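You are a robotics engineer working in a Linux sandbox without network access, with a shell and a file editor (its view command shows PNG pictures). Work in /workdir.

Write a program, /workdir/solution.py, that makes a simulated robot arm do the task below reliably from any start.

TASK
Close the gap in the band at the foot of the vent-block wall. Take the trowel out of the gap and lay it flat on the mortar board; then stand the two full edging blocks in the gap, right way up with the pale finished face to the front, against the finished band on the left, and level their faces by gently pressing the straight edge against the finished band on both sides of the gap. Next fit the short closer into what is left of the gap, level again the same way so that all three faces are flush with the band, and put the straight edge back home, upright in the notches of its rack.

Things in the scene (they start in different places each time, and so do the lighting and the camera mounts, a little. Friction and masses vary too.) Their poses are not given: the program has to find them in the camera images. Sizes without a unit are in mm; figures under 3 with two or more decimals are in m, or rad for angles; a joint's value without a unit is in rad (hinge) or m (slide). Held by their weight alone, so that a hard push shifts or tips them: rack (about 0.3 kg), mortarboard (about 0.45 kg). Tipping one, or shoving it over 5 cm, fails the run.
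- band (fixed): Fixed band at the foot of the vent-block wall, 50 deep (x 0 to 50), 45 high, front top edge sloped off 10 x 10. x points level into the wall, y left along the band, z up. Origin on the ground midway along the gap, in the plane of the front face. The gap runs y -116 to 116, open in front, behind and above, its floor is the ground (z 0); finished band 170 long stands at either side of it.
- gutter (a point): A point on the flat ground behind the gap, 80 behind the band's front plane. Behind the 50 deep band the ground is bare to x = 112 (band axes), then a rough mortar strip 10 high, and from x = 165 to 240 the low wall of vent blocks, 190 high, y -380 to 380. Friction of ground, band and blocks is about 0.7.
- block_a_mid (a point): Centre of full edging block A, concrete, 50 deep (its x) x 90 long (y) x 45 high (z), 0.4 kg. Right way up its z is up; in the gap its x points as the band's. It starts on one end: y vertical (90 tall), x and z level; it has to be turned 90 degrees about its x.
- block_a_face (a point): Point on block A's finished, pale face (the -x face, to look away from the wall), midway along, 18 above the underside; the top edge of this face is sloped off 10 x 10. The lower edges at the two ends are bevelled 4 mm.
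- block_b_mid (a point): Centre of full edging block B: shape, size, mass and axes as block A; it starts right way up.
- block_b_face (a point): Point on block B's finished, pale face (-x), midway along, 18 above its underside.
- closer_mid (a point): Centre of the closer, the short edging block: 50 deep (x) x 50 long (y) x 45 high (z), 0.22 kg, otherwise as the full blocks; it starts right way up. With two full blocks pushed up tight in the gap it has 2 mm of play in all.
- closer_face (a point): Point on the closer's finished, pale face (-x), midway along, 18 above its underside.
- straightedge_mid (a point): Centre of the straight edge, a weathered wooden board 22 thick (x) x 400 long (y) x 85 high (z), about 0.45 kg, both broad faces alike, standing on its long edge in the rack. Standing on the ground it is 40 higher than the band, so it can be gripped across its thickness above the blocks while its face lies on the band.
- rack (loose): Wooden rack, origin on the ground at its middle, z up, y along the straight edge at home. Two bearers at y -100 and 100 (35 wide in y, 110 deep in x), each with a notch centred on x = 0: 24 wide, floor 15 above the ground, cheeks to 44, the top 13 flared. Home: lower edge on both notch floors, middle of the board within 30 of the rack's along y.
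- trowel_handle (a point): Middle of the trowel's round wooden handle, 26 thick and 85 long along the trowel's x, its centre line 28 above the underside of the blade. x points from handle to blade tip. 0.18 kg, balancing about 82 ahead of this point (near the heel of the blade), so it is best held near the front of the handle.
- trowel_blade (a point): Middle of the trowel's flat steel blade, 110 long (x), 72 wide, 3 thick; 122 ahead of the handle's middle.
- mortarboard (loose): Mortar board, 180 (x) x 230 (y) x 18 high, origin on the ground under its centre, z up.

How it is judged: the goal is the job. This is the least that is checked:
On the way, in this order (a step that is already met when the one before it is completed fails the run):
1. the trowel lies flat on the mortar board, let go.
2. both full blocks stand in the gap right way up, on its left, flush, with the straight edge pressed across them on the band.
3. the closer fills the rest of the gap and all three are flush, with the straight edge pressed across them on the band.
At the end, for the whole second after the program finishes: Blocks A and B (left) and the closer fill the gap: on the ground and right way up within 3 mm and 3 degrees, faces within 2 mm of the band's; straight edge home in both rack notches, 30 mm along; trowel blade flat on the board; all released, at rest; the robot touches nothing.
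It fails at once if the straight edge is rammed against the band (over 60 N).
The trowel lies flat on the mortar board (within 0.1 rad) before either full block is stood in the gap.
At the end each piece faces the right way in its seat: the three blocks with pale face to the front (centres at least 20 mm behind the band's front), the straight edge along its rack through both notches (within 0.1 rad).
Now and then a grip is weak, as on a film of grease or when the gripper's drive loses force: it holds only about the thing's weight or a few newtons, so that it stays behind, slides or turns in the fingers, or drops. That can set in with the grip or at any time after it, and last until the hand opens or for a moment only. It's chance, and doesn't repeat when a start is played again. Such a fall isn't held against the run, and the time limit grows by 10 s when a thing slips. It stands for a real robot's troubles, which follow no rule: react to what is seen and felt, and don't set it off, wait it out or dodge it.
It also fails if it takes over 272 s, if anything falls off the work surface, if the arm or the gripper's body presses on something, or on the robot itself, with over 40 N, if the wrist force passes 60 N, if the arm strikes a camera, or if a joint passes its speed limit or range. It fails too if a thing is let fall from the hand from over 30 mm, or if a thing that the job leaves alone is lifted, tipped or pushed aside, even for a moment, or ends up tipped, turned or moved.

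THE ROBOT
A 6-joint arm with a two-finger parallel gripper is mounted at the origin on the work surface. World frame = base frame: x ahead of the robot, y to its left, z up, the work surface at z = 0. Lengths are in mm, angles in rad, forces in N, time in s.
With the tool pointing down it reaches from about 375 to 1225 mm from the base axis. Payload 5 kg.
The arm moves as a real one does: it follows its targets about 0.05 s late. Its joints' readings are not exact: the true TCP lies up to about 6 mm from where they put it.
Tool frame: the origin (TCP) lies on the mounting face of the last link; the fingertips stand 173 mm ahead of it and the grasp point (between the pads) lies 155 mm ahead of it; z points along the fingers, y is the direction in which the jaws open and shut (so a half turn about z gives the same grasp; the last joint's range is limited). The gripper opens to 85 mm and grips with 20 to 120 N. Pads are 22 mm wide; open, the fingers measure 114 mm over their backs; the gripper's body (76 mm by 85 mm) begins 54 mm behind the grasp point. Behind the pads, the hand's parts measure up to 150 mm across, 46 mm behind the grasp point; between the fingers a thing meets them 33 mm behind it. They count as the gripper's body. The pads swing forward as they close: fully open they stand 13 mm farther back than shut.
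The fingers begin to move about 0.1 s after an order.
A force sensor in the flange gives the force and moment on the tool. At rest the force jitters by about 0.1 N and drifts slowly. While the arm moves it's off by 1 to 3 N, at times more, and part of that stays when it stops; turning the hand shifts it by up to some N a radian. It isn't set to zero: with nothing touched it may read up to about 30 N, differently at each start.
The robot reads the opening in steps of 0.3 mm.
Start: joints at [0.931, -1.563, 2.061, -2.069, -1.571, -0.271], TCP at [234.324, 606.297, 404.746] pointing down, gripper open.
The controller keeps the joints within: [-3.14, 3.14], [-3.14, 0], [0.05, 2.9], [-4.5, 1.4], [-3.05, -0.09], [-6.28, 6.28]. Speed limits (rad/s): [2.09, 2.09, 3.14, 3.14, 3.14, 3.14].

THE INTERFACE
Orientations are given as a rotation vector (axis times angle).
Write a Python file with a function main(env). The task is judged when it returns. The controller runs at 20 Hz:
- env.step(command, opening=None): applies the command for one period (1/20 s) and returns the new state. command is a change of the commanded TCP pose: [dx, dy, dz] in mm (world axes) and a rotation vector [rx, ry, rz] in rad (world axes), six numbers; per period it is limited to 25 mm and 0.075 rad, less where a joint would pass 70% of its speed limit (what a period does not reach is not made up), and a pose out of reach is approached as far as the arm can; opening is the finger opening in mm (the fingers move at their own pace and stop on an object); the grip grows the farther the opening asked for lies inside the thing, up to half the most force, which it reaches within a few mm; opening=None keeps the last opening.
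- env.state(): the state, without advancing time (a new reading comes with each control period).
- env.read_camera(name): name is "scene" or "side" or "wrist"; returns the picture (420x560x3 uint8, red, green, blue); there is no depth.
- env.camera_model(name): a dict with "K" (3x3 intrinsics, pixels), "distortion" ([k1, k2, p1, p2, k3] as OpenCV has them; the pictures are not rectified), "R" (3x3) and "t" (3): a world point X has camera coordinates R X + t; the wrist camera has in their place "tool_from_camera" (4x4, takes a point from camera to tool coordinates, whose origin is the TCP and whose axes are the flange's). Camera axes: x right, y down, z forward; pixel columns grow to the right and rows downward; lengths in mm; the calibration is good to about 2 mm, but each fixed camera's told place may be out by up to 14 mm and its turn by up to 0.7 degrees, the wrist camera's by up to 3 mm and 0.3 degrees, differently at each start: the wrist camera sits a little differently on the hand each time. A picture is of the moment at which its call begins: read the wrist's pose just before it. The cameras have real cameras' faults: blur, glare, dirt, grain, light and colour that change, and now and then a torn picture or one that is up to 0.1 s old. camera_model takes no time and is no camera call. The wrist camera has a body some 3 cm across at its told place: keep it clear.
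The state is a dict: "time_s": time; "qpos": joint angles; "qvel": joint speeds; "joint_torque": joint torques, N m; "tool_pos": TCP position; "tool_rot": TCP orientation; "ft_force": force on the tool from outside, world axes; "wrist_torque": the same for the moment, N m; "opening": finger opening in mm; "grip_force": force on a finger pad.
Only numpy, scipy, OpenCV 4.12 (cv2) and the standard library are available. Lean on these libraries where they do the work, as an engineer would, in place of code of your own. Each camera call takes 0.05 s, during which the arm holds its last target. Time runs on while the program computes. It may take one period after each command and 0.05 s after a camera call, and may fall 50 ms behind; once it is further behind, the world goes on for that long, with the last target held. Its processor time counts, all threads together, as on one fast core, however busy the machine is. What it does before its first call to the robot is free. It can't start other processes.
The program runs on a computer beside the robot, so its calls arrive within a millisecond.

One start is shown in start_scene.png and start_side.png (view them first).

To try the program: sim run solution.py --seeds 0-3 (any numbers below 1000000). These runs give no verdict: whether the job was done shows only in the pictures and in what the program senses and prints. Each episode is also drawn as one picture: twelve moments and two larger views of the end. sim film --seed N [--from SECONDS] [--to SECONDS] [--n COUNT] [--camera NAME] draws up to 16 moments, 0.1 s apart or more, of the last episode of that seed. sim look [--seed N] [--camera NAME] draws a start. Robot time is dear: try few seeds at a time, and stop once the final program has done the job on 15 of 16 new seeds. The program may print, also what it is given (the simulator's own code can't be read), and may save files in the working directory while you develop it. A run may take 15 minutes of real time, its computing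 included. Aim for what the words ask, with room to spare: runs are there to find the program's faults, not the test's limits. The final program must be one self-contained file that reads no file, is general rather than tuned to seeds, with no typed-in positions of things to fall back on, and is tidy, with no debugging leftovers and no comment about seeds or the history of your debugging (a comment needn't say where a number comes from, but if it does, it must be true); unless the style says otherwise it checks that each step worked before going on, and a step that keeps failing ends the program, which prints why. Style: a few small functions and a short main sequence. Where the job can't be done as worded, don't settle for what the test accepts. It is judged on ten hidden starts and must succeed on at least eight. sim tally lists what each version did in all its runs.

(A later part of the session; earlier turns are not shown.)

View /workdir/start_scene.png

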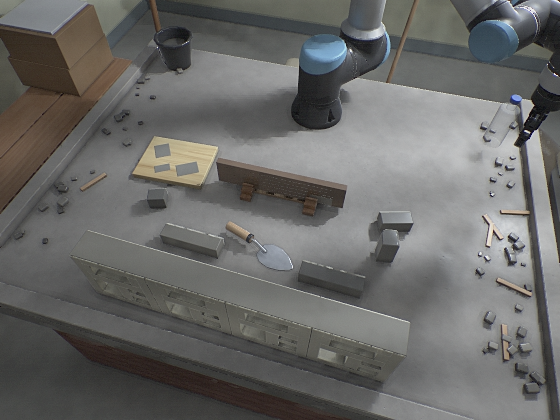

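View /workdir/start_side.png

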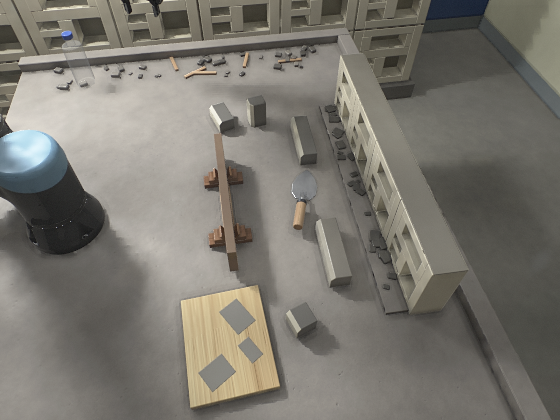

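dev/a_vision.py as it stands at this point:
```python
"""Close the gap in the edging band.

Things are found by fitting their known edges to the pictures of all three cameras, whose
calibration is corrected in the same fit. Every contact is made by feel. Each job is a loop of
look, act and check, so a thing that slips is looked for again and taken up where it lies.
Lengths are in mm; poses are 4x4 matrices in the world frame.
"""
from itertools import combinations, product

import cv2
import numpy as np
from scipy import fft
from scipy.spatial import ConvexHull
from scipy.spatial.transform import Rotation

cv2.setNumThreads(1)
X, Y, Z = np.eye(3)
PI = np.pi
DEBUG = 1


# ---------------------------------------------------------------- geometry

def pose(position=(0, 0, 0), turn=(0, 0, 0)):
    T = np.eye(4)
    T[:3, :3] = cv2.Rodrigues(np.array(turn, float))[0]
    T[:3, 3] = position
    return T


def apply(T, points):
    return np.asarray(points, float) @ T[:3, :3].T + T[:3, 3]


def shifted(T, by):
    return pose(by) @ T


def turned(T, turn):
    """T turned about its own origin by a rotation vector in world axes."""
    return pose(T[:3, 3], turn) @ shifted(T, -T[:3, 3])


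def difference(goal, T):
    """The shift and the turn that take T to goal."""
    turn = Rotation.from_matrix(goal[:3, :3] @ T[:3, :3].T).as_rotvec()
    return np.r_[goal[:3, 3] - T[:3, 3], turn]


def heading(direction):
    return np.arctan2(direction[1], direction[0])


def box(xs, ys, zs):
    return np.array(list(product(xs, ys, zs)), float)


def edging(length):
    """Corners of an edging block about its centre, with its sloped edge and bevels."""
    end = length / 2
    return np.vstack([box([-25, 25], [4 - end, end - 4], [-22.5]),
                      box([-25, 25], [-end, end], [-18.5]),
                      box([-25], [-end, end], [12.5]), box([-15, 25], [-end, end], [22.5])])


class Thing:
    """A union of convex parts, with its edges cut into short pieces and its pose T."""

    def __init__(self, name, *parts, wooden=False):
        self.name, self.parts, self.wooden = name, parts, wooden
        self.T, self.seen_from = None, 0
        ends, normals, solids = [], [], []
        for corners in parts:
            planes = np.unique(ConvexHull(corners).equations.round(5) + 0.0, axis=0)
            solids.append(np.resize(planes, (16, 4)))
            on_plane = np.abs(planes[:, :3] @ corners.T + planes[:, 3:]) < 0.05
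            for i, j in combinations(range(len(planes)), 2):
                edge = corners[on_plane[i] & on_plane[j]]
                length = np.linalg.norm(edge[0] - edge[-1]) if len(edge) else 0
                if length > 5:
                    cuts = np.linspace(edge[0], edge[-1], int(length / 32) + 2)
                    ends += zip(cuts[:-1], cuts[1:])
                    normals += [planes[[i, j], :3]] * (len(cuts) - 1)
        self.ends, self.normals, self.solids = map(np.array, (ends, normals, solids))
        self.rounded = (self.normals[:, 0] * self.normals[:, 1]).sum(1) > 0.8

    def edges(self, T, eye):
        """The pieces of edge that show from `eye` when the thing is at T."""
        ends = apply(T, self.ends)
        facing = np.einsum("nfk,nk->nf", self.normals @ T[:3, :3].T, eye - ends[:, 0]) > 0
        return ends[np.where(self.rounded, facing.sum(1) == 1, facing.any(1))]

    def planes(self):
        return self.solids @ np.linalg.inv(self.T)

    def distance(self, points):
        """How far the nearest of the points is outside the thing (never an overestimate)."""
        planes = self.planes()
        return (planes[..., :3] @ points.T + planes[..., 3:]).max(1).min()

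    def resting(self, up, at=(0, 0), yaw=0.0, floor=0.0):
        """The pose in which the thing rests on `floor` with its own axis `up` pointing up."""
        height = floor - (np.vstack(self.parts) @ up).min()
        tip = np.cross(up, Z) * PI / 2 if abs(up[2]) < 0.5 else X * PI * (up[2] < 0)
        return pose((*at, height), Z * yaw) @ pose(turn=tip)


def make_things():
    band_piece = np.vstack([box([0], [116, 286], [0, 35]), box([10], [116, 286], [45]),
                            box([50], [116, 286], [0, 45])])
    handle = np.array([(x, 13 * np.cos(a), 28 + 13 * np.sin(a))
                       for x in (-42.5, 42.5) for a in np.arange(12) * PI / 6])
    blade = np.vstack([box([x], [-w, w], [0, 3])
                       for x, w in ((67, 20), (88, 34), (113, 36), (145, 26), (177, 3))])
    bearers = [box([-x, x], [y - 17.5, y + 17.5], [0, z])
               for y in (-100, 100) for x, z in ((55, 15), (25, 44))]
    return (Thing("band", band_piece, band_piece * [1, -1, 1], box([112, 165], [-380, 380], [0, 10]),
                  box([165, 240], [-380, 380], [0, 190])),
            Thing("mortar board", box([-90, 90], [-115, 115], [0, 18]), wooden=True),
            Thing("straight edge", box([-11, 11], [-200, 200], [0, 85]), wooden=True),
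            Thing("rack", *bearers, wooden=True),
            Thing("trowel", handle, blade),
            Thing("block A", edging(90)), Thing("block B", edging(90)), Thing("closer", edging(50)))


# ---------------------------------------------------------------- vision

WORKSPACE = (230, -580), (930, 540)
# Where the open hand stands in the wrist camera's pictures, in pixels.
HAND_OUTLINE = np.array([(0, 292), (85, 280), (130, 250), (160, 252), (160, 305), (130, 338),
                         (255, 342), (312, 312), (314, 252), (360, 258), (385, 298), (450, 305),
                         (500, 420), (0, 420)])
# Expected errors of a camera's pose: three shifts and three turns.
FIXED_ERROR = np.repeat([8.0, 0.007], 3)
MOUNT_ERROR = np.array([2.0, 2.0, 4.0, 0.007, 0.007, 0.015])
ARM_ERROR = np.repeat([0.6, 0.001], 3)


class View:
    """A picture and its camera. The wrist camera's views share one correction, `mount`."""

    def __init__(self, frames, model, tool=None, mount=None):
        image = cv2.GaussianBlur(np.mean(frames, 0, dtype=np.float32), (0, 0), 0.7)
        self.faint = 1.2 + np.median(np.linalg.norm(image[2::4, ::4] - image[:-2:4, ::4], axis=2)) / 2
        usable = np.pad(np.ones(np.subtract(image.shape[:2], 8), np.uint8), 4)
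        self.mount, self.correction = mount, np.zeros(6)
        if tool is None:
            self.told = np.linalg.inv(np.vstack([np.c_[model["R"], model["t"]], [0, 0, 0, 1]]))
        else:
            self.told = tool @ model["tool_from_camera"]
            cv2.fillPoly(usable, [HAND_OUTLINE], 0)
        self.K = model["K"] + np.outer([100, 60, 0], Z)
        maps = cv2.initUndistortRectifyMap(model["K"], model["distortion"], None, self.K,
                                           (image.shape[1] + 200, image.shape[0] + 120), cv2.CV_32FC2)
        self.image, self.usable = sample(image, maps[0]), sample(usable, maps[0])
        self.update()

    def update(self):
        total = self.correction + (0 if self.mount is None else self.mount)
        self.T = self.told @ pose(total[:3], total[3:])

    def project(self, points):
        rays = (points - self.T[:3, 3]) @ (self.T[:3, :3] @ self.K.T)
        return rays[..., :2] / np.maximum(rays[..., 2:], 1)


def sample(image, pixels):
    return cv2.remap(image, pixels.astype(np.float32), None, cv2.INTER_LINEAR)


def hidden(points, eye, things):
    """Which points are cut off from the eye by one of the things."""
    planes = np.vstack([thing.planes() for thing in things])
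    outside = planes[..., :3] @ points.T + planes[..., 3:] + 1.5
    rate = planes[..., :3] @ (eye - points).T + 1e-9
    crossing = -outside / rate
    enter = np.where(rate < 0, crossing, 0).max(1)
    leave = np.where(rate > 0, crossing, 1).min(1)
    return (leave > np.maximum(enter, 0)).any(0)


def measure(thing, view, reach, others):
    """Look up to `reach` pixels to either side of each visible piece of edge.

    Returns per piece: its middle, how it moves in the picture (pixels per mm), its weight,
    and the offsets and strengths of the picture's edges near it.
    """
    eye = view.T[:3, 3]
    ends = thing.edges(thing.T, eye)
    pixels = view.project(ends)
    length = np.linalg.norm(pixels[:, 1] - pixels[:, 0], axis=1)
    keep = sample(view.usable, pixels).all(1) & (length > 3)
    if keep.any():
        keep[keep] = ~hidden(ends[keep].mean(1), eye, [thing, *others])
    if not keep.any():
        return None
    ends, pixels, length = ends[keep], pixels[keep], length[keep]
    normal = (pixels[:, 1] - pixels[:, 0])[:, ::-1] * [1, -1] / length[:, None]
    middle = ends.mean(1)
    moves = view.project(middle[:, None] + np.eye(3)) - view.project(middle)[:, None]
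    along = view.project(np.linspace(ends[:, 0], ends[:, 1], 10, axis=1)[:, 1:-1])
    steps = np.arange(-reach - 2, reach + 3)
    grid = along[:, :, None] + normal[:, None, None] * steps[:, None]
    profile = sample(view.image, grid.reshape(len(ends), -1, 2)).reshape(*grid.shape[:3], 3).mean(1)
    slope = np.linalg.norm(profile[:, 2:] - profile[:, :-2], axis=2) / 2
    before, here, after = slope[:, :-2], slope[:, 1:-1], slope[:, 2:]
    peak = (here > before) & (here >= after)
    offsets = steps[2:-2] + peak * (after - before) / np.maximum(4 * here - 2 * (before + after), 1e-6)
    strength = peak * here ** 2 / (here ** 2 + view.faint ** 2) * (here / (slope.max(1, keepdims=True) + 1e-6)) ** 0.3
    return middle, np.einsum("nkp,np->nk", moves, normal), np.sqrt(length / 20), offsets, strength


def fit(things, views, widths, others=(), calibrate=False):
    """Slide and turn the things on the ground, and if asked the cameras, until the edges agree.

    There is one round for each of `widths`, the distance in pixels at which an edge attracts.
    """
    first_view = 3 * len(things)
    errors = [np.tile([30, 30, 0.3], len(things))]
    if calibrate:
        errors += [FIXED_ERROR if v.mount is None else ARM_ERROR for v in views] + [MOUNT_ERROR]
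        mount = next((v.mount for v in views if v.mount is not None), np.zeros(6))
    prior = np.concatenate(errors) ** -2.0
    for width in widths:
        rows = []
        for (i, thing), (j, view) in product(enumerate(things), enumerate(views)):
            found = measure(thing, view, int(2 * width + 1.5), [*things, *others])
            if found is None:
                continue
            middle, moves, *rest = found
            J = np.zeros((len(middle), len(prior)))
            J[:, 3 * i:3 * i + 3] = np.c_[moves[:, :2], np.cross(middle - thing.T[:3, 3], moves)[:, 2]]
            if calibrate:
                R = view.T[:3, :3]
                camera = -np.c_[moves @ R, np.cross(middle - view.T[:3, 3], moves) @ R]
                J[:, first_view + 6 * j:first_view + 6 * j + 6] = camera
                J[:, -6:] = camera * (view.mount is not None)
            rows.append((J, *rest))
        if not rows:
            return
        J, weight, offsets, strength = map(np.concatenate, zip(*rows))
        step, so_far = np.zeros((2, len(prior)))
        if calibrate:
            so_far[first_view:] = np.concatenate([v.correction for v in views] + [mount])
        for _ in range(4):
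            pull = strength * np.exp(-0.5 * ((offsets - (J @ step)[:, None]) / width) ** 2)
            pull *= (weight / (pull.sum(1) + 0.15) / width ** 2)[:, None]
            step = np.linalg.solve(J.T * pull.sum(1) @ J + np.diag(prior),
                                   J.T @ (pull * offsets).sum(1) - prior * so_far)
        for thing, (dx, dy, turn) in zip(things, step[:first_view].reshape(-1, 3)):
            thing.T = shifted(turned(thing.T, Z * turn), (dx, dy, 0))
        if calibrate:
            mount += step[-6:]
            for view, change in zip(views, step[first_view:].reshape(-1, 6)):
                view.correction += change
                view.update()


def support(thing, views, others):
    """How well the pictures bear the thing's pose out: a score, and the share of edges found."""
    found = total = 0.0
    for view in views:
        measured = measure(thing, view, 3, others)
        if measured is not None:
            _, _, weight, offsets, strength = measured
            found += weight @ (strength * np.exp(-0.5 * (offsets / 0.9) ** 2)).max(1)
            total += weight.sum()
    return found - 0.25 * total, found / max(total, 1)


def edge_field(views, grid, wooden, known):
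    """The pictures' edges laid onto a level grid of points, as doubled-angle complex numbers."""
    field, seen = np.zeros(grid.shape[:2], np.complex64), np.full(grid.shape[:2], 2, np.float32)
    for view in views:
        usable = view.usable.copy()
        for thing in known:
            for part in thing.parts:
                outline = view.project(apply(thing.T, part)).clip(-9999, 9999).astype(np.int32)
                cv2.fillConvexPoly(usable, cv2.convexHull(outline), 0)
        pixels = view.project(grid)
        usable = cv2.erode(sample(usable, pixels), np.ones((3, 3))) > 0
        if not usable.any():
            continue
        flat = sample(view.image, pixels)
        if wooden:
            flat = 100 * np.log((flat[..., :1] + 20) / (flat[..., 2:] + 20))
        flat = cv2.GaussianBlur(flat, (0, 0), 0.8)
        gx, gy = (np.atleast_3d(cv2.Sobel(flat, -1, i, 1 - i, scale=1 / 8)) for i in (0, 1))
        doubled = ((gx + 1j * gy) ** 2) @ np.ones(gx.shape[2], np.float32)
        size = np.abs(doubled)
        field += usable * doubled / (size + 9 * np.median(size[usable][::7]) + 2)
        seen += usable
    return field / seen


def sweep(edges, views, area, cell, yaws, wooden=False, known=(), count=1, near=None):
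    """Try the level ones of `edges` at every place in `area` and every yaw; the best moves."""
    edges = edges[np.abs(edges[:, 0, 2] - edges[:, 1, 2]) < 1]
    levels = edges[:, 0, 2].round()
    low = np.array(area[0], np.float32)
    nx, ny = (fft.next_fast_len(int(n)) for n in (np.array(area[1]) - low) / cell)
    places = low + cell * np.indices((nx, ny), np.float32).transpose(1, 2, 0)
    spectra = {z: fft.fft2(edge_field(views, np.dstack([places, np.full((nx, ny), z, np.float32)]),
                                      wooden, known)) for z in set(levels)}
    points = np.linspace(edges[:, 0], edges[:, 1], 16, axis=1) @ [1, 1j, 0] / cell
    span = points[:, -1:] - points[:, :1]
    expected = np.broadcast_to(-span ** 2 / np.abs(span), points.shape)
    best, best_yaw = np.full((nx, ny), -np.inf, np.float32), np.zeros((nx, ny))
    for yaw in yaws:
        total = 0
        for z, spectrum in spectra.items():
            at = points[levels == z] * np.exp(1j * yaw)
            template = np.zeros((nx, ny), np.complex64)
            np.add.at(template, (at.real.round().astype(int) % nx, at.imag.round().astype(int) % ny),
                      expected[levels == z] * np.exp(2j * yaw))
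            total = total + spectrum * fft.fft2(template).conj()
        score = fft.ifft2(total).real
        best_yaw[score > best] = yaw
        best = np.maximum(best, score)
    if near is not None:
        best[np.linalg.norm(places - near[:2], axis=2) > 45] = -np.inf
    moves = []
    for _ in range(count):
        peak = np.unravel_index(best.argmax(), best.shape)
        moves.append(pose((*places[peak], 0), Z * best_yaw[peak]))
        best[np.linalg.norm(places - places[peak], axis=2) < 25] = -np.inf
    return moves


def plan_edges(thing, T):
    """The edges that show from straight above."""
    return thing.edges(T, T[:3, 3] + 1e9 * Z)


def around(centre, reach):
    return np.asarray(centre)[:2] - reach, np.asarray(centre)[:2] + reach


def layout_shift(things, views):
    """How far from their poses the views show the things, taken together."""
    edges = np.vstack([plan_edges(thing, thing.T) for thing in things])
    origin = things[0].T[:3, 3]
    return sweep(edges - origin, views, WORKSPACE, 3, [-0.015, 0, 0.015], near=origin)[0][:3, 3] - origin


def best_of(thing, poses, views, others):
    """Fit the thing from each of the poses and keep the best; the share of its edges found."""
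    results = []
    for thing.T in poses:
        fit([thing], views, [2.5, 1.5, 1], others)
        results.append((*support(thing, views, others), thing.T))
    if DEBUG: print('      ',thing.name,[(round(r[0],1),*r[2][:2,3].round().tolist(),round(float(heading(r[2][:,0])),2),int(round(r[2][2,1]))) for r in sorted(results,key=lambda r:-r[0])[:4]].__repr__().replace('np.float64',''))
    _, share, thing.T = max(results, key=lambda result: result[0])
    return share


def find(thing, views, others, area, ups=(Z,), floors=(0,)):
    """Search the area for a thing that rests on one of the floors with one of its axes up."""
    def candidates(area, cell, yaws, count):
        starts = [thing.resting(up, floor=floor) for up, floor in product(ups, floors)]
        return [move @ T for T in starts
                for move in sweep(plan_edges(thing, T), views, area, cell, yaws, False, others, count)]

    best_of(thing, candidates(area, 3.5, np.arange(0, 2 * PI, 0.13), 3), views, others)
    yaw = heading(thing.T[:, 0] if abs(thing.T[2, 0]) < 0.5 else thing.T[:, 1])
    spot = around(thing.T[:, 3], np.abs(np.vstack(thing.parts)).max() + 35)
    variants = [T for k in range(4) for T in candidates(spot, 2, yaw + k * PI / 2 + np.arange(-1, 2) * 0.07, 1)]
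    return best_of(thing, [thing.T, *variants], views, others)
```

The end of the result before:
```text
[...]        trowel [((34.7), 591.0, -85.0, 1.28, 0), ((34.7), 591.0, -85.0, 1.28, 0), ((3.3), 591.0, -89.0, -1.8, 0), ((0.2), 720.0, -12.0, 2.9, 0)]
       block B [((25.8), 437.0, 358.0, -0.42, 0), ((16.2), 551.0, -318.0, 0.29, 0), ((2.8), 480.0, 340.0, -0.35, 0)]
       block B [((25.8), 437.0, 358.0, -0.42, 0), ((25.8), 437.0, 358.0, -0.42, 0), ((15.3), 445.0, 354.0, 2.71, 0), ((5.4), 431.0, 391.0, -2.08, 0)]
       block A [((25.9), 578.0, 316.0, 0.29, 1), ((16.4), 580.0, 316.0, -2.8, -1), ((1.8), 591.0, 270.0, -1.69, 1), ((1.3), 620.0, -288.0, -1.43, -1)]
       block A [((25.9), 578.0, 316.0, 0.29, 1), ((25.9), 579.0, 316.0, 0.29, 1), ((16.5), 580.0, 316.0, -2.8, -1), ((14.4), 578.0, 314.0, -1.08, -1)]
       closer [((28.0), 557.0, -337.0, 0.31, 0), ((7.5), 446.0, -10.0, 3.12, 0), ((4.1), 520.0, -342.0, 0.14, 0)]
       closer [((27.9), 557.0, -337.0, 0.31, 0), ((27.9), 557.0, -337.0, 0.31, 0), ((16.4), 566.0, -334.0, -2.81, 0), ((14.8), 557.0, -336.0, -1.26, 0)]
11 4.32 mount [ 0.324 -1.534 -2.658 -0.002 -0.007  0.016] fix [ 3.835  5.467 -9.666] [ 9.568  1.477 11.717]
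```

```bash
cd /workdir; python3 - <<'E'
s=open('dev/a_vision.py').read()
import re
s=re.sub(r"    if DEBUG:.*\n","",s).replace("DEBUG = 1\n","")
s=s.replace('''    return middle, np.einsum("nkp,np->nk", moves, normal), np.sqrt(length / 20), offsets, strength
''','''    # Pieces that coincide in the picture share their weight; burnt-out places tell nothing.
    centres = pixels.mean(1)
    twins = np.exp(-((centres - centres[:, None]) ** 2).sum(2) / 6).sum(1)
    weight = np.sqrt(length / 20) / twins * (profile.min((1, 2)) < 245)
    return middle, np.einsum("nkp,np->nk", moves, normal), weight, offsets, strength
''').replace('''    strength = peak * here ** 2 / (here ** 2 + view.faint ** 2) * (here / (slope.max(1, keepdims=True) + 1e-6)) ** 0.3
''','''    strength = peak * here ** 2 / (here ** 2 + view.faint ** 2)
    strength *= (here / (slope.max(1, keepdims=True) + 1e-6)) ** 0.3
''')
s=s.replace('''        self.T, self.seen_from = None, 0
''','''        self.T, self.views = None, []
''').replace('''        self.rounded = ''','''        self.points = np.vstack([self.ends[:, 0], self.ends.mean(1), *parts])
        self.rounded = ''')
s=s.replace('''def layout_shift(''','''def in_plan(thing):
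    return plan_edges(thing, np.eye(4))


def layout_shift(''') if 0 else s
a=s.index("def find(")
s=s[:a]+'''def find(thing, views, others, area, ups=(Z,), floors=(0,)):
    """Search the area for a thing that rests on one of the floors with one of its axes up."""
    def candidates(area, cell, yaws, count):
        starts = [thing.resting(up, floor=floor) for up, floor in product(ups, floors)]
        poses = [move @ T for T in starts
                 for move in sweep(plan_edges(thing, T), views, area, cell, yaws, False, others, count)]
        return [T for T in poses if clearance(apply(T, thing.points), others) > -8]

    expected = [] if thing.T is None else [thing.T]
    poses = expected + candidates(area, 3.5, np.arange(0, 2 * PI, 0.13), 3)
    if not poses:
        return 0.0
    best_of(thing, poses, views, others)
    yaw = heading(thing.T[:, 0] if abs(thing.T[2, 0]) < 0.5 else thing.T[:, 1])
    spot = around(thing.T[:, 3], np.abs(thing.points).max() + 35)
    poses = [T for k in range(4) for T in candidates(spot, 2, yaw + k * PI / 2 + np.r_[-0.07, 0, 0.07], 1)]
    return best_of(thing, [thing.T, *poses], views, others)
'''
s=s.replace('''def make_things():''','''def clearance(points, things):
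    return min(thing.distance(points) for thing in things)


def make_things():''')
open('dev/a_vision.py','w').write(s)
E
cat > dev/b_robot.py <<'E'


# ---------------------------------------------------------------- arm

SAFE_HEIGHT = 135  # of the grasp point: the fingertips then pass over all but the wall
OPEN = 85


class Trouble(Exception):
    """A step went wrong and may be tried again."""


class GiveUp(Exception):
    """The job cannot be finished."""


def hand_pose(position, yaw, tilt=(0, 0, 0)):
    """The hand pointing down with its camera towards `yaw`, then tilted."""
    return pose(position, tilt) @ pose(turn=Z * yaw) @ pose(turn=X * PI)


def hand_coordinates(H):
    """Position, yaw and tilt; the yaw's range keeps the last joint from winding up."""
    axis = np.cross(-Z, H[:3, 2])
    tilt = axis / np.sinc(np.arccos(np.clip(-H[2, 2], -1, 1)) / PI)
    yaw = heading(apply(pose(turn=-tilt), H[:3, 0]))
    return np.r_[H[:3, 3], (yaw + PI / 2) % (2 * PI) - PI / 2, tilt]


def path(start, goal, fractions):
    a, b = hand_coordinates(start), hand_coordinates(goal)
    return [hand_pose(c[:3], c[3], c[4:]) for c in a + np.outer(fractions, b - a)]


def hand_points(opening):
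    """Points on the fingers, knuckles, body, wrist and camera, about the grasp point."""
    pad, across = opening / 2, np.linspace(-1, 1, 7)
    finger = np.vstack([box([-11, 0, 11], [pad, pad + 12], [15, 0, -15]), box([-18, 0, 18], [pad + 22], [-30])])
    return np.vstack([finger, finger * [1, -1, 1], box([-20, 0, 20], 75 * across, [-46, -70, -95]),
                      box([-40, 40], 43 * across, [-54, -80, -110, -140]),
                      box(60 * across, 60 * across, [-165]),
                      box([50, 68, 86], [6, 24, 42], [-105, -140])])


class Arm:
    """Moves the hand, whose frame is the tool's shifted to the grasp point."""

    def __init__(self, env):
        self.env, self.state = env, env.state()
        self.width = None
        self.calibrate(0.0, 0.0)

    def calibrate(self, twist, rise):
        self.twist, self.rise = twist, rise
        self.to_hand = pose(155 * Z, twist * Z)
        self.aim = self.hand()

    def tool(self):
        return pose(self.state["tool_pos"], self.state["tool_rot"])

    def hand(self):
        return shifted(self.tool(), self.rise * Z) @ self.to_hand

    def wrench(self):
        return np.r_[self.state["ft_force"], self.state["wrist_torque"]]

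    def step(self, goal, opening=None):
        to_tool = np.linalg.inv(self.to_hand)
        self.state = self.env.step(difference(goal @ to_tool, self.aim @ to_tool), opening)
        self.aim = goal
        if self.width is not None and self.state["opening"] < self.width - 5:
            self.width = None
            raise Trouble("it slipped out of the fingers")

    def rest(self, periods=4):
        """Hold still; the force and moment at the end."""
        readings = []
        for _ in range(periods):
            self.step(self.aim)
            readings.append(self.wrench())
        return np.mean(readings[-2:], 0)

    def move(self, goal, speed=420, opening=None):
        """A smooth move through free space, which backs off if it meets something."""
        change = hand_coordinates(goal) - hand_coordinates(self.aim)
        far = np.linalg.norm(change[:3]) + 100 * np.linalg.norm(change[4:])
        turn = np.linalg.norm(change[3:])
        seconds = max(PI / 2 * np.hypot(far / speed, turn / 1.4), np.sqrt(1.2 * far / speed), np.sqrt(turn / 2))
        poses = path(self.aim, goal, (1 - np.cos(np.linspace(0, PI, int(seconds * 20) + 2))) / 2)
        free = self.wrench()
        for i in range(1, len(poses)):
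            self.step(poses[i], opening)
            if np.linalg.norm((self.wrench() - free)[:3]) > 18 + 10 * turn:
                for back in poses[max(i - 4, 0):i][::-1]:
                    self.step(back)
                raise Trouble("the hand met something on its way")

    def travel(self, goal, opening=OPEN):
        """Take the empty hand to the goal, over the top of everything."""
        if self.aim[2, 3] < SAFE_HEIGHT - 1:
            self.move(shifted(self.aim, Z * (SAFE_HEIGHT - self.aim[2, 3])))
        self.move(shifted(goal, Z * max(SAFE_HEIGHT - goal[2, 3], 0)), opening=opening)
        if goal[2, 3] < SAFE_HEIGHT:
            self.move(goal, 200)

    def touch(self, direction, limit, force, speed=10.0, give=np.zeros(3)):
        """Creep until resisted with `force`, yielding along `give`; whether that happened."""
        free, start = self.rest(), self.aim[:3, 3]
        while (self.aim[:3, 3] - start) @ direction < limit:
            felt = (self.wrench() - free)[:3]
            against = -felt @ direction
            if against > force:
                return True
            pace = speed / 20 * np.clip(1.3 - 2 * against / force, 0.2, 1)
            self.step(shifted(self.aim, direction * pace + give * np.clip(0.04 * felt @ give, -0.2, 0.2)))
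        return False

    def fingers(self, opening):
        openings = []
        while len(openings) < 6 or np.ptp(openings[-3:]) > 0.4 and len(openings) < 40:
            self.step(self.aim, opening)
            openings.append(self.state["opening"])

    def grip(self, width):
        self.fingers(width - 14)
        if abs(self.state["opening"] - width) > 3.5:
            raise Trouble(f"the fingers closed to {self.state['opening']:.0f}, not to {width}")
        self.width = self.state["opening"]

    def release(self):
        self.width = None
        self.fingers(min(self.state["opening"] + 20, OPEN))


# ---------------------------------------------------------------- the job

SEEN = 0.4  # share of a thing's edges that must be found
PROUD = 6  # how far in front of the band a block is stood, for the straight edge to push it back
ALL_SIDES = (Z, -Z, Y, -Y, X, -X)


class Job:
    def __init__(self, env):
        self.env, self.arm, self.mount = env, Arm(env), np.zeros(6)
        self.things = make_things()
        self.band, self.board, self.edge, self.rack, self.trowel, self.a, self.b, self.closer = self.things
        self.seats = {self.b: 71, self.a: -19, self.closer: -90}
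        self.fixed = []

    def others(self, *things):
        return [thing for thing in self.things if thing not in things and thing.T is not None]

    # ---- looking

    def view(self, name, count):
        wrist = (self.arm.tool(), self.mount) if name == "wrist" else ()
        return View([self.env.read_camera(name) for _ in range(count)], self.env.camera_model(name), *wrist)

    def wrist_view(self, target, yaw=PI / 2, distance=240, tilt=(0, 0, 0)):
        self.arm.travel(hand_pose(target[:3], yaw, tilt) @ pose((-68, -24, 123 - distance)))
        self.arm.rest(5)
        return self.view("wrist", 3)

    def fixed_views(self):
        views = [self.view("side", 4), self.view("scene", 4)]
        for view, first in zip(views, self.fixed):
            view.correction = first.correction
            view.update()
        return views

    def survey(self):
        """Find the large things, correct the cameras by them, then find the small things."""
        band, board, edge, rack = large = self.things[:4]
        side, scene = self.fixed = [self.view("side", 6), self.view("scene", 6)]
        half_turn, origin = np.arange(-PI / 2, PI / 2, 0.025), np.eye(4)
        best_of(band, sweep(plan_edges(band, origin), [side], WORKSPACE, 4, half_turn / 3, count=3), [side], [])
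        board.T = sweep(plan_edges(board, origin), [side], WORKSPACE, 4, half_turn, True)[0]
        fit([band, board], [side], [2.5, 1.5, 1])
        scene.shift(-layout_shift([band, board], [scene]))
        fit([band, board], self.fixed, [2.5, 2, 1.5, 1], calibrate=True)
        racked = np.vstack([plan_edges(rack, origin), plan_edges(edge, pose(15 * Z))])
        best_of(rack, sweep(racked, self.fixed, WORKSPACE, 4, half_turn, True, [band, board], 3),
                self.fixed, [band, board])
        edge.T = shifted(rack.T, 15 * Z)
        stops = (((-130, 350, 30), 1.57), ((-70, 130, 30), 2.4), ((-150, -330, 30), 3.14), ((-70, -60, 30), 1.57))
        wrist = [self.wrist_view(apply(band.T, target), yaw, 380) for target, yaw in stops]
        views, shift = self.fixed + wrist, layout_shift(large, wrist)
        for thing in large:
            thing.T = shifted(thing.T, shift)
        for view in self.fixed:
            view.shift(shift)
        fit(large, views, [4, 3, 2.5, 2, 1.5, 1], calibrate=True)
        best_of(edge, [edge.T @ pose(Y * d) for d in range(-32, 33, 8)], views, self.others(edge))
        for thing, ups in ((self.trowel, [Z]), (self.b, [Z]), (self.a, [Y, -Y]), (self.closer, [Z])):
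            find(thing, views, self.others(thing), NEAR_GROUND, ups)
        for thing in self.things:
            thing.views = list(views)
            if thing.T is None or support(thing, views, self.others(thing))[1] < SEEN:
                raise GiveUp(f"the {thing.name} cannot be made out in the pictures")
        fit(self.things, views, [1.5, 1, 1], calibrate=True)
        self.arm.calibrate(self.mount[5], 0.0)

    def locate(self, thing, views, ups, floors=(0,)):
        """Find a thing near where it should be or, failing that, anywhere."""
        thing.views += views
        others, expected = self.others(thing), thing.T
        spot = around(thing.T[:, 3], np.abs(thing.points).max() + 70)
        if find(thing, thing.views, others, spot, ups, floors) < SEEN + 0.1:
            ups = ups if thing is self.trowel else ALL_SIDES
            if find(thing, thing.views, others, NEAR_GROUND, ups, floors) < SEEN:
                thing.T = expected
                raise Trouble("it cannot be made out in the pictures")

    def inspect(self, block):
        """Look at a block from the front and from above, and settle which way it lies."""
        target, up = block.T[:3, 3], block.T[2, :3].round()
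        views = [self.wrist_view(target, distance=290, tilt=-0.45 * Y), self.wrist_view(target)]
        self.locate(block, views + self.fixed_views(), [up, -up] if abs(block.T[2, :3]).max() > 0.99 else ALL_SIDES)

    def look_at_gap(self, y, blocks):
        """Measure the band and the blocks in it afresh; whether all were seen."""
        views = [self.wrist_view(apply(self.band.T, (20, y, 30)), distance=270)] + self.fixed_views()
        things = [self.band, *blocks]
        fit(things, views, [4, 2.5, 1.5, 1, 1], self.others(*things))
        return views

    def offset(self, block):
        """Depth of the face behind the band's, way from the seat, height, and turn."""
        seat = self.band.T @ pose((25, self.seats[block], 22.5))
        return difference(np.linalg.inv(seat) @ block.T, np.eye(4))

    def in_gap(self, block, front, back):
        off = self.offset(block)
        return front < off[0] < back and abs(off[1]) < 2.5 and np.linalg.norm(off[3:]) < 0.06

    # ---- handling

    def feel_ground(self):
        """Touch the ground in the empty gap to learn the hand's true height."""
        self.arm.travel(hand_pose(apply(self.band.T, (0, 0, 28)), PI / 2), 0)
        if not self.arm.touch(-Z, 22, 5):
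            raise GiveUp("the ground is not where it should be")
        self.arm.calibrate(self.arm.twist, 18 - self.arm.hand()[2, 3])

    def pick(self, thing, grasps, width):
        """Grip the thing by the first of the grasps (poses in its frame) that has room."""
        hand, others = hand_points(width + 22), self.others(thing)
        room = [min(clearance(apply(thing.T @ grasp, hand), others), 5) for grasp in grasps]
        grasp = grasps[np.argmax(room)]
        self.arm.travel(thing.T @ grasp, width + 22)
        self.empty = self.arm.rest()
        thing.views = []
        self.arm.grip(width)
        return grasp

    def carry(self, thing, grasp, goal, weight=0.0):
        """Bring the held thing over its goal by the lowest clear way, then down to just above it."""
        arm, end, others = self.arm, goal @ grasp, self.others(thing)
        points = np.vstack([hand_points(arm.width), apply(np.linalg.inv(grasp), thing.points)])
        for height in max(arm.aim[2, 3], end[2, 3]) + np.arange(10, 150, 5):
            a, b = (shifted(H, Z * (height - H[2, 3])) for H in (arm.aim, end))
            swept = np.vstack([apply(H, points) for H in path(a, b, np.linspace(0, 1, 24))])
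            if swept[:, 2].min() > 8 and clearance(swept, others) > 8:
                break
        arm.move(a, 150)
        if weight and self.empty[2] - arm.rest()[2] < 0.5 * weight:
            raise Trouble("it did not come up with the hand")
        arm.move(b, 260)
        arm.move(shifted(end, 6 * Z), 100)

    def set_down(self, thing, grasp, limit=14):
        if not self.arm.touch(-Z, limit, 8):
            raise Trouble("it found nothing to rest on")
        thing.T = self.arm.hand() @ np.linalg.inv(grasp)
        self.arm.release()

    def attempt(self, what, step, *args):
        """Run a step until it reports success, putting down what is held after any trouble."""
        for _ in range(6):
            try:
                if step(*args):
                    print(f"{self.arm.state['time_s']:5.1f} s  done: {what}")
                    return
            except Trouble as trouble:
                print(f"{self.arm.state['time_s']:5.1f} s  {what}: {trouble}")
                self.recover()
        raise GiveUp(f"could not {what}")

    def recover(self):
        if self.arm.width is not None:
            self.arm.touch(-Z, self.arm.aim[2, 3] - 20, 8, 20)
        self.arm.release()

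    # ---- steps: each looks first, and returns True if it finds its work done

    def clear_trowel(self):
        trowel, board = self.trowel, self.board
        view = self.wrist_view(apply(trowel.T, (50, 0, 20)), distance=290)
        self.locate(trowel, [view] + self.fixed_views(), [Z], (0, 18))
        blade = apply(np.linalg.inv(board.T) @ trowel.T, (122, 0, 0))
        if abs(blade[0]) < 45 and abs(blade[1]) < 60 and blade[2] > 10:
            return True
        grasp = self.pick(trowel, [hand_pose((x, 0, 30), 0) for x in (27, 15, 0)], 26)
        goal = board.T @ pose((0, -100, 18), Z * PI / 2)
        self.carry(trowel, grasp, goal, 1.8)
        self.set_down(trowel, grasp)
        trowel.T = goal

    def tip_over(self, block):
        """Turn a block by a quarter, towards right way up, and set it down on free ground."""
        up, half = block.T[2, :3].round(), np.abs(block.points).max(0)
        new_up = Z if up[1] or up[0] and block is self.closer else Y
        jaws = np.cross(up, new_up)
        back = (up + new_up) / np.sqrt(2)
        grasp = np.eye(4)
        grasp[:3] = np.c_[np.cross(jaws, -back), jaws, -back, (up + new_up) * half - 24 * back]
        grasps = sorted([grasp, grasp @ pose(turn=Z * PI)], key=lambda g: abs(hand_coordinates(block.T @ g)[3] - PI / 2))
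        grasp = self.pick(block, grasps, 2 * half @ abs(jaws))
        tipped = block.T @ pose(turn=-jaws * PI / 2)
        tipped[2, 3] = half @ new_up
        points = np.vstack([block.points, apply(grasp, hand_points(72)), apply(hand_pose(10 * Z, PI / 2), hand_points(72))])
        spots = [shifted(tipped, (dx, dy, 0)) for dx, dy in product(range(-120, 121, 20), repeat=2)]
        goal = max(spots, key=lambda T: min(clearance(apply(T, points), self.others(block)), 20)
                   - 0.05 * np.linalg.norm(T - tipped))
        self.carry(block, grasp, goal, 3.9 if half[1] > 30 else 2.2)
        self.set_down(block, grasp)
        block.T = goal

    def seat(self, block):
        arm, seat = self.arm, self.band.T @ pose((25 - PROUD, self.seats[block], 22.5))
        if np.linalg.norm(self.offset(block)[:2]) < 20:
            views = self.look_at_gap(self.seats[block], [block])
            self.locate(block, views, [Z])
            if self.in_gap(block, -12, 1):
                return True
        self.inspect(block)
        if block.T[2, 2] < 0.9:
            return self.tip_over(block)
        grasp = self.pick(block, [hand_pose((0, 0, z), PI / 2) for z in (5, 9, 13, 17)], 50)
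        left = self.band.T[:3, 1]
        if block is self.closer:
            self.carry(block, grasp, seat @ pose((-62, 0, 0)), 2.2)
            arm.move(seat @ pose((-62, 0, 51)) @ grasp, 150)
            for shift in (0, 1.5, -1.5, 3, -3, 4.5, -4.5):
                arm.move(seat @ pose((0, shift, 49)) @ grasp, 150)
                if not arm.touch(-Z, 18, 10, give=left):
                    break
                arm.move(shifted(arm.aim, Z * ((seat @ grasp)[2, 3] + 49 - arm.aim[2, 3])), 100)
            else:
                raise Trouble("it does not go into the gap")
            arm.touch(-Z, 25, 10, 25, left)
        else:
            self.carry(block, grasp, seat @ pose((-62, -8, 0)), 3.9)
            arm.move(seat @ pose((0, -8, 4)) @ grasp, 120)
            if not arm.touch(left, 16, 7):
                raise Trouble("it met nothing on its left")
            arm.move(shifted(arm.aim, -0.3 * left))
        self.set_down(block, grasp)
        block.T = seat

    def press(self):
        """Push the straight edge onto the band, letting it turn until it bears on both sides."""
        arm, inward = self.arm, self.band.T[:3, 0]
        free, start, steady = arm.rest(), arm.aim[:3, 3], 0
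        for _ in range(240):
            felt = arm.wrench() - free
            force, moment = -felt[:3] @ inward, felt[5]
            steady = steady + 1 if force > 13 and abs(moment) < 0.4 else 0
            if steady == 12:
                return
            ahead = inward * np.clip(0.03 * (16 - force), -0.3, 0.4)
            arm.step(shifted(turned(arm.aim, Z * np.clip(0.001 * moment, -0.002, 0.002)), ahead))
            if (arm.aim[:3, 3] - start) @ inward > 30:
                break
        raise Trouble("the straight edge did not settle on the band")

    def level(self, blocks):
        arm, edge = self.arm, self.edge
        views = [self.wrist_view(apply(edge.T, (0, 40, 85)), distance=260)]
        fit([edge], edge.views + views, [2.5, 1.5, 1], self.others(edge))
        grasp = self.pick(edge, [hand_pose((0, 0, 64), PI / 2)], 22)
        home = edge.T
        front = self.band.T @ pose((-11 - PROUD - 8, 0, 0))
        self.carry(edge, grasp, front, 4.4)
        arm.touch(-Z, 14, 8)
        arm.move(shifted(arm.aim, 4 * Z))
        self.press()
        arm.move(shifted(arm.aim, -15 * self.band.T[:3, 0]), 60)
        self.carry(edge, grasp, shifted(home, 28 * Z))
        arm.touch(-Z, 28, 8, 25, give=home[:3, 0])
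        self.set_down(edge, grasp)
        edge.T = home
        self.look_at_gap(np.mean([self.seats[block] for block in blocks]), blocks)
        return all(self.in_gap(block, -1.3, 1.3) for block in blocks)


def main(env):
    job = Job(env)
    try:
        job.survey()
        job.attempt("lay the trowel on the board", job.clear_trowel)
        job.feel_ground()
        job.attempt("stand block B in the gap", job.seat, job.b)
        job.attempt("stand block A in the gap", job.seat, job.a)
        job.attempt("level the full blocks", job.level, [job.b, job.a])
        job.attempt("fit the closer", job.seat, job.closer)
        job.attempt("level all three", job.level, [job.b, job.a, job.closer])
    except GiveUp as reason:
        print(f"Stopped: {reason}.")
E
python3 - <<'E'
s=open('/workdir/dev/a_vision.py').read()
s=s.replace('''    def project(self''','''    def shift(self, by):
        self.correction[:3] += by @ self.T[:3, :3]
        self.update()

    def project(self''').replace("# Where the open hand","NEAR_GROUND = (280, -530), (790, 520)\n# Where the open hand")
open('/workdir/dev/a_vision.py','w').write(s)
E
cat > dev/hook.py <<'E'


# ======== dev hooks
import pickle, time as _t, os
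np.set_printoptions(precision=3, suppress=True, linewidth=170)
_LOG=[]; _EV=[]; _VIEWS=[]; _FITS=[]; _J=[None]
class _Env:
    def __init__(s,e): s.e=e
    def step(s,c,o=None):
        st=s.e.step(c,o); a=_J[0].arm if _J[0] else None
        _LOG.append(np.r_[st['time_s'],st['tool_pos'],st['ft_force'],st['wrist_torque'],st['opening'],st['grip_force'],c,st['qpos']]); return st
    def __getattr__(s,n): return getattr(s.e,n)
def _now(): return _J[0].env.state()['time_s']
def _say(*a): _EV.append(f"{_now():6.1f} "+' '.join(str(x) for x in a))
def _wrap(cls,name,after=None):
    f=getattr(cls,name)
    def g(self,*a,**k):
        t0=_now()
        try: r=f(self,*a,**k)
        except Exception as e:
            _say(name,f'from {t0:.1f} EXC',repr(e)); raise
        _say(name,f'from {t0:.1f}',*[x.name for x in a if isinstance(x,Thing)],after(self,r,*a) if after else ''); return r
    setattr(cls,name,g)
def _p(t): return f"{t.T[:3,3].round(1)} yaw {heading(t.T[:,0]):.3f} up {t.T[2,:3].round()}"
_init=Job.__init__
def _i(s,e): _init(s,e); _J[0]=s
Job.__init__=_i
_vi=View.__init__
def _v(s,frames,model,tool=None,mount=None):
    _vi(s,frames,model,tool,mount); s.raw=(frames,model,tool); s.n=len(_VIEWS); s.time=_now(); _VIEWS.append(s)
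View.__init__=_v
def _snap(j,label,views): _FITS.append((_now(),label,[v.n for v in views],[None if t.T is None else t.T.copy() for t in j.things]))
_sup=support; _last=[]
def support(thing,views,others):
    r=_sup(thing,views,others); _last.append((r[0],r[1],thing.T)); return r
_bo=best_of; _MARG=['']
def best_of(thing,poses,views,others):
    _last.clear(); r=_bo(thing,poses,views,others)
    L=sorted(_last,key=lambda x:-x[0]); alt=[x for x in L if np.abs(x[2][:3,:3]-L[0][2][:3,:3]).max()>.3]
    _MARG[0]=f"score {L[0][0]:.1f} share {r:.2f} next {alt[0][0] if alt else 0:.1f}"; return r
_wrap(Job,'survey',lambda j,r:(_snap(j,'survey',_VIEWS),f"mount {j.mount}\n"+'\n'.join('        '+t.name+' '+_p(t) for t in j.things))[1])
_wrap(Job,'locate',lambda j,r,t,*a:(_snap(j,'locate '+t.name,t.views),_p(t)+' '+_MARG[0]+(f' off {j.offset(t)[[0,1,5]]}' if t in j.seats and abs(j.offset(t)[0])<30 else ''))[1])
_wrap(Job,'look_at_gap',lambda j,r,y,bl:(_snap(j,'gap',r),_p(j.band)+''.join(f' | {b.name} {j.offset(b)[[0,1,5]]} {_sup(b,r,j.others(b))[1]:.2f}' for b in bl))[1])
def _inband(a):
    H=np.linalg.inv(_J[0].band.T)@a.hand(); return f"band-frame {H[:3,3].round(1)} yaw {heading(H[:,0])-PI/2:.3f}"
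_wrap(Arm,'touch',lambda a,r,d,*x:f"{d.round(1)} {r} {_inband(a)}")
_wrap(Arm,'grip',lambda a,r,*x:f"{a.state['opening']:.1f} F {a.state['grip_force']:.0f} d {(a.wrench()-_J[0].empty).round(2)} {_inband(a)}")
_wrap(Job,'press',lambda j,r,*x:_inband(j.arm))
_wrap(Job,'feel_ground',lambda j,r:j.arm.rise)
for _n in ('carry','recover'): _wrap(Job,_n)
_main=main
def main(env):
    tag=f'/workdir/data/r_{_t.time_ns()}'
    print('FILE',tag)
    try: _main(_Env(env))
    except BaseException:
        import traceback; _EV.append(traceback.format_exc()); raise
    finally:
        open(tag+'.txt','w').write('\n'.join(_EV)+'\n')
        pickle.dump((np.array(_LOG),[(v.raw,v.T,v.time) for v in _VIEWS],_FITS),open(tag+'.pkl','wb'))
E
cat > dev/run.sh <<'E'
cd /workdir; cat dev/a_vision.py dev/b_robot.py > solution.py; cat solution.py dev/hook.py > dev/logged.py
sim run dev/logged.py --seeds $1 > log.txt; grep -v FILE log.txt
awk '/^seed [0-9]+:/{s=$2; sub(":","",s)} /FILE/{print "mv "$2".txt data/r"s".txt; mv "$2".pkl data/r"s".pkl"}' log.txt | sh
E
sh dev/run.sh 1; cat data/r1.txt
```

```text
seed 1: stopped at 122.54 s: the program stopped with an error, or used up its computing time (122.54 s, 8.99 s of it while the program computed)
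  peaks (forces smoothed over 0.04 s; joint_speed as a share of its limit): {'wrist_N': 21.41, 'joint_speed': 0.46}
  printed:
    Traceback (most recent call last):
      File "/workdir/dev/logged.py", line 855, in main
        pickle.dump((np.array(_LOG),[(v.raw,v.T,v.time) for v in _VIEWS],_FITS),open(tag+'.pkl','wb'))
        ~~~~~~~~~~~^^^^^^^^^^^^^^^^^^^^^^^^^^^^^^^^^^^^^^^^^^^^^^^^^^^^^^^^^^^^^^^^^^^^^^^^^^^^^^^^^^^
    OSError: [Errno 27] File too large
     25.6 s  done: lay the trowel on the board
     31.3 s  stand block B in the gap: the hand met something on its way
     45.5 s  done: stand block B in the gap
     72.1 s  done: stand block A in the gap
     88.3 s  done: level the full blocks
    104.8 s  done: fit the closer
    121.9 s  done: level all three
seed 1 drawn, picture: /workdir/pics/film_18_1.png
1 run
  12.1 survey from 0.0 mount [ 3.059 -0.265 -3.248 -0.    -0.003  0.019]
        band [637.5  30.9   0. ] yaw 0.060 up [0. 0. 1.]
        mortar board [ 389.3 -387.6    0. ] yaw -0.052 up [0. 0. 1.]
        straight edge [433.8 -35.6  15. ] yaw 0.012 up [0. 0. 1.]
        rack [433.7 -41.7   0. ] yaw 0.011 up [0. 0. 1.]
        trowel [606.4 -40.8   0. ] yaw 1.460 up [0. 0. 1.]
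        block A [584.2 335.3  45. ] yaw 0.494 up [0. 1. 0.]
        block B [443.3 345.   22.5] yaw -0.252 up [0. 0. 1.]
        closer [ 542.3 -326.8   22.5] yaw -0.430 up [0. 0. 1.]
  14.7 locate from 13.5 trowel [605.9 -40.8   0. ] yaw 1.459 up [0. 0. 1.] score 43.2 share 0.55 next 18.7
  16.7 grip from 16.3 24.2 F 60 d [-0.15  0.8   1.39  0.17  0.08  0.  ] band-frame [-31.1 -43.1  30.1] yaw -0.171
  22.7 carry from 16.7 trowel 
  23.9 touch from 22.7 [-0. -0. -1.] True band-frame [-280.9 -475.9   47.3] yaw -0.112
  26.7 locate from 26.2 trowel [ 385.9 -487.9   18. ] yaw 1.535 up [0. 0. 1.] score 16.0 share 0.57 next 2.8
  31.2 touch from 29.9 [-0. -0. -1.] True band-frame [ 0. -0. 17.] yaw -0.060
  31.2 feel_ground from 26.7 1.0176717727239009
  31.7 recover from 31.3 
  36.5 locate from 36.1 block B [441.6 343.8  22.5] yaw -0.253 up [0. 0. 1.] score 39.4 share 0.62 next 27.0
  38.4 grip from 38.0 49.2 F 63 d [ 0.94 -0.21  4.71  0.    0.12 -0.  ] band-frame [-176.5  324.2   27.3] yaw -0.313
  41.0 carry from 38.4 block B 
  43.0 touch from 41.9 [-0.1  1.   0. ] True band-frame [18.7 71.4 30.8] yaw -0.000
  43.7 touch from 43.0 [-0. -0. -1.] True band-frame [19.  71.2 27. ] yaw -0.000
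  46.2 look_at_gap from 44.1 [637.2  31.4   0. ] yaw 0.063 up [0. 0. 1.] | block B [-4.277 -0.138  0.001] 0.67
  46.3 locate from 46.2 block B [653.4 103.4  22.5] yaw 0.064 up [0. 0. 1.] score 17.3 share 0.67 next 10.2 off [-4.283 -0.151  0.001]
  50.0 locate from 49.6 block A [583.5 335.5  45. ] yaw 0.482 up [0. 1. 0.] score 45.0 share 0.59 next 33.1
  52.5 grip from 52.1 49.2 F 62 d [ 0.8   0.21  2.52  0.37  0.17 -0.11] band-frame [-32.  301.8  72.7] yaw 0.419
  57.1 carry from 52.5 block A 
  57.8 touch from 57.1 [-0. -0. -1.] True band-frame [-85.9 334.9  28.4] yaw 0.419
  62.3 locate from 62.1 block A [544.8 335.2  22.5] yaw 0.483 up [0. 0. 1.] score 28.1 share 0.64 next 18.4
  64.4 grip from 64.0 49.2 F 64 d [-0.18 -0.31  4.83  0.02  0.2  -0.01] band-frame [-72.9 309.2  27.3] yaw 0.420
  67.8 carry from 64.4 block A 
  69.6 touch from 68.7 [-0.1  1.   0. ] True band-frame [ 18.7 -20.3  30.8] yaw -0.000
  70.3 touch from 69.7 [-0. -0. -1.] True band-frame [ 18.9 -20.5  27.2] yaw -0.000
  72.8 look_at_gap from 70.7 [637.3  30.4   0. ] yaw 0.060 up [0. 0. 1.] | block A [-4.809  1.104  0.003] 0.62
  73.0 locate from 72.8 block A [658.6  13.7  22.5] yaw 0.063 up [0. 0. 1.] score 15.7 share 0.62 next 10.7 off [-4.814  1.061  0.003]
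  76.1 grip from 75.7 21.5 F 59 d [-1.35  0.4   1.42  0.1   0.22 -0.07] band-frame [-207.3  -53.6   78.6] yaw -0.049
  79.0 carry from 76.1 straight edge 
  79.4 touch from 79.0 [-0. -0. -1.] True band-frame [-25.4   0.1  67.6] yaw -0.000
  82.2 press from 79.5 band-frame [-12.1   0.4  70.2] yaw -0.001
  84.8 carry from 82.8 straight edge 
  86.2 touch from 84.8 [-0. -0. -1.] False band-frame [-207.9  -53.4   84.5] yaw -0.049
  86.5 touch from 86.2 [-0. -0. -1.] True band-frame [-207.8  -53.4   82.9] yaw -0.049
  89.0 look_at_gap from 86.9 [637.2  31.1   0. ] yaw 0.061 up [0. 0. 1.] | block B [-0.749 -2.246 -0.001] 0.63 | block A [-0.58  -2.083 -0.002] 0.68
  93.6 locate from 92.9 closer [ 541.9 -328.8   22.5] yaw -0.447 up [0. 0. 1.] score 31.3 share 0.56 next 26.0
  95.6 grip from 95.2 49.2 F 63 d [ 0.15 -0.14  3.89  0.04 -0.03 -0.01] band-frame [-116.8 -353.7   27.3] yaw -0.508
  98.1 carry from 95.6 closer 
 101.6 touch from 99.5 [-0. -0. -1.] False band-frame [ 18.8 -89.3  57.9] yaw -0.000
 102.8 touch from 101.6 [-0. -0. -1.] False band-frame [ 18.8 -89.4  33.5] yaw -0.000
 103.1 touch from 102.8 [-0. -0. -1.] True band-frame [ 19.1 -89.5  32.3] yaw 0.000
 105.4 look_at_gap from 103.5 [636.9  30.2   0. ] yaw 0.060 up [0. 0. 1.] | closer [-4.533 -0.702 -0.012] 0.68
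 105.5 locate from 105.4 closer [662.8 -59.1  22.5] yaw 0.048 up [0. 0. 1.] score 12.6 share 0.68 next 9.6 off [-4.535 -0.681 -0.012]
 108.7 grip from 108.2 21.5 F 59 d [-0.61  0.12  1.3   0.01  0.05 -0.09] band-frame [-205.6  -53.5   78.6] yaw -0.046
 111.5 carry from 108.7 straight edge 
 112.3 touch from 111.5 [-0. -0. -1.] True band-frame [-25.4   0.1  63.2] yaw -0.000
 115.3 press from 112.5 band-frame [-11.4   0.4  65.7] yaw 0.001
 117.9 carry from 115.8 straight edge 
 119.2 touch from 117.9 [-0. -0. -1.] False band-frame [-206.2  -53.3   84.5] yaw -0.046
 120.0 touch from 119.2 [-0. -0. -1.] True band-frame [-206.1  -53.4   78.5] yaw -0.046
 122.5 look_at_gap from 120.4 [637.3  30.7   0. ] yaw 0.060 up [0. 0. 1.] | block B [-0.785 -1.859 -0.01 ] 0.55 | block A [-0.623 -1.937  0.001] 0.66 | closer [-0.814 -0.268 -0.002] 0.59
```

View /workdir/pics/film_18_1.png

```bash
cd /workdir; ls -la data/r1.pkl; python3 - <<'E'
s=open('dev/hook.py').read()
s=s.replace("[(v.raw,v.T,v.time) for v in _VIEWS]","[(cv2.imencode('.png',np.mean(v.raw[0],0).round().astype('u1'))[1],*v.raw[1:],v.T,v.time) for v in _VIEWS[:90]]")
open('dev/hook.py','w').write(s)
E
python3 - <<'E'
import pickle,io,numpy as np
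E
```

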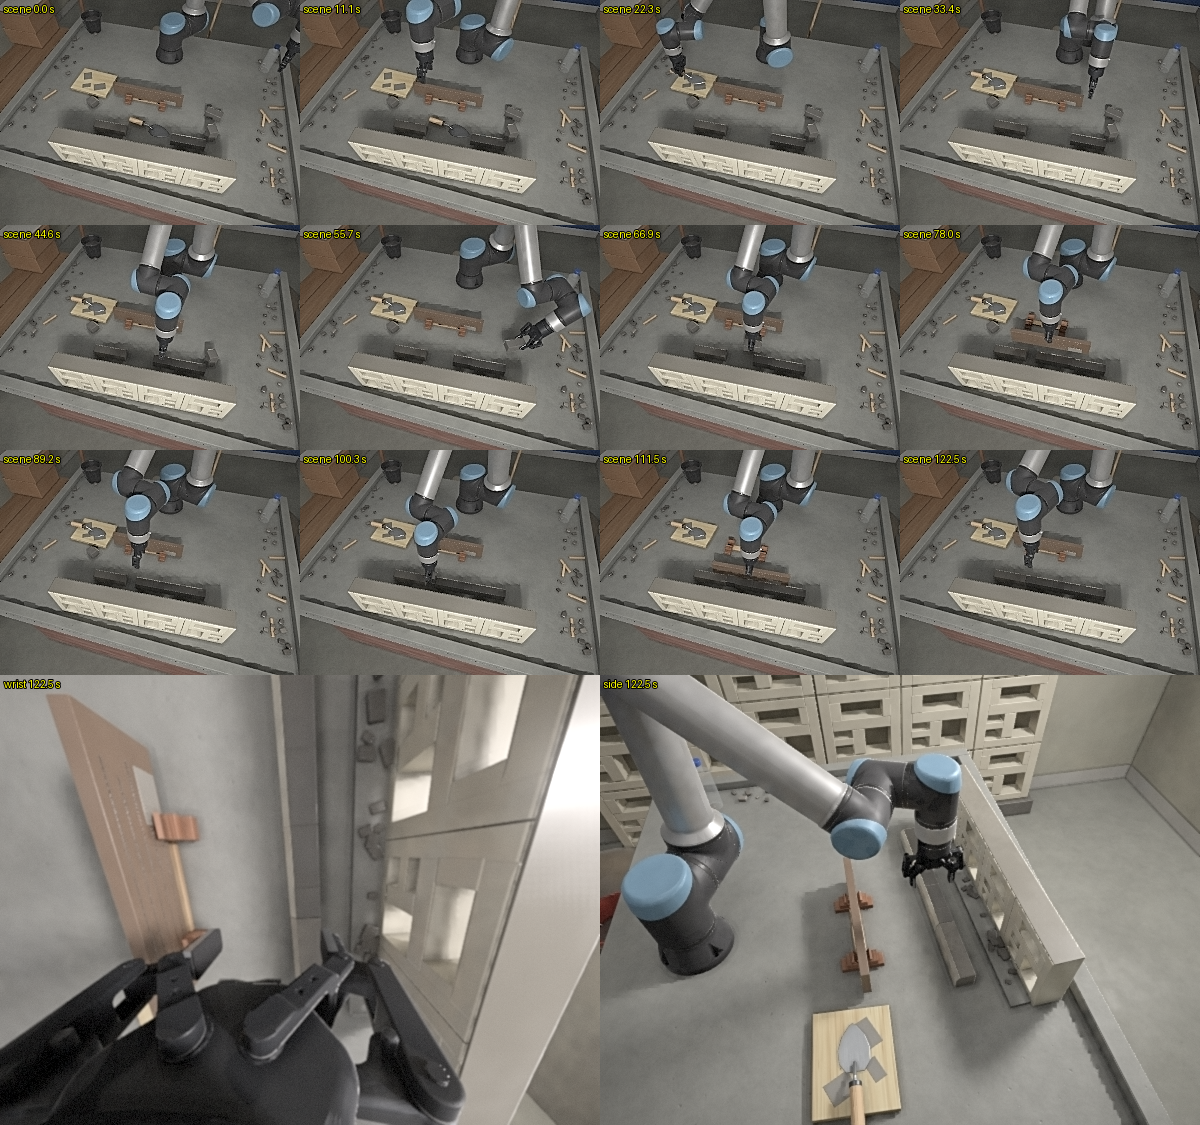

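```text
-rw-r--r-- 1 agent agent 67108864 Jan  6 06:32 data/r1.pkl
```

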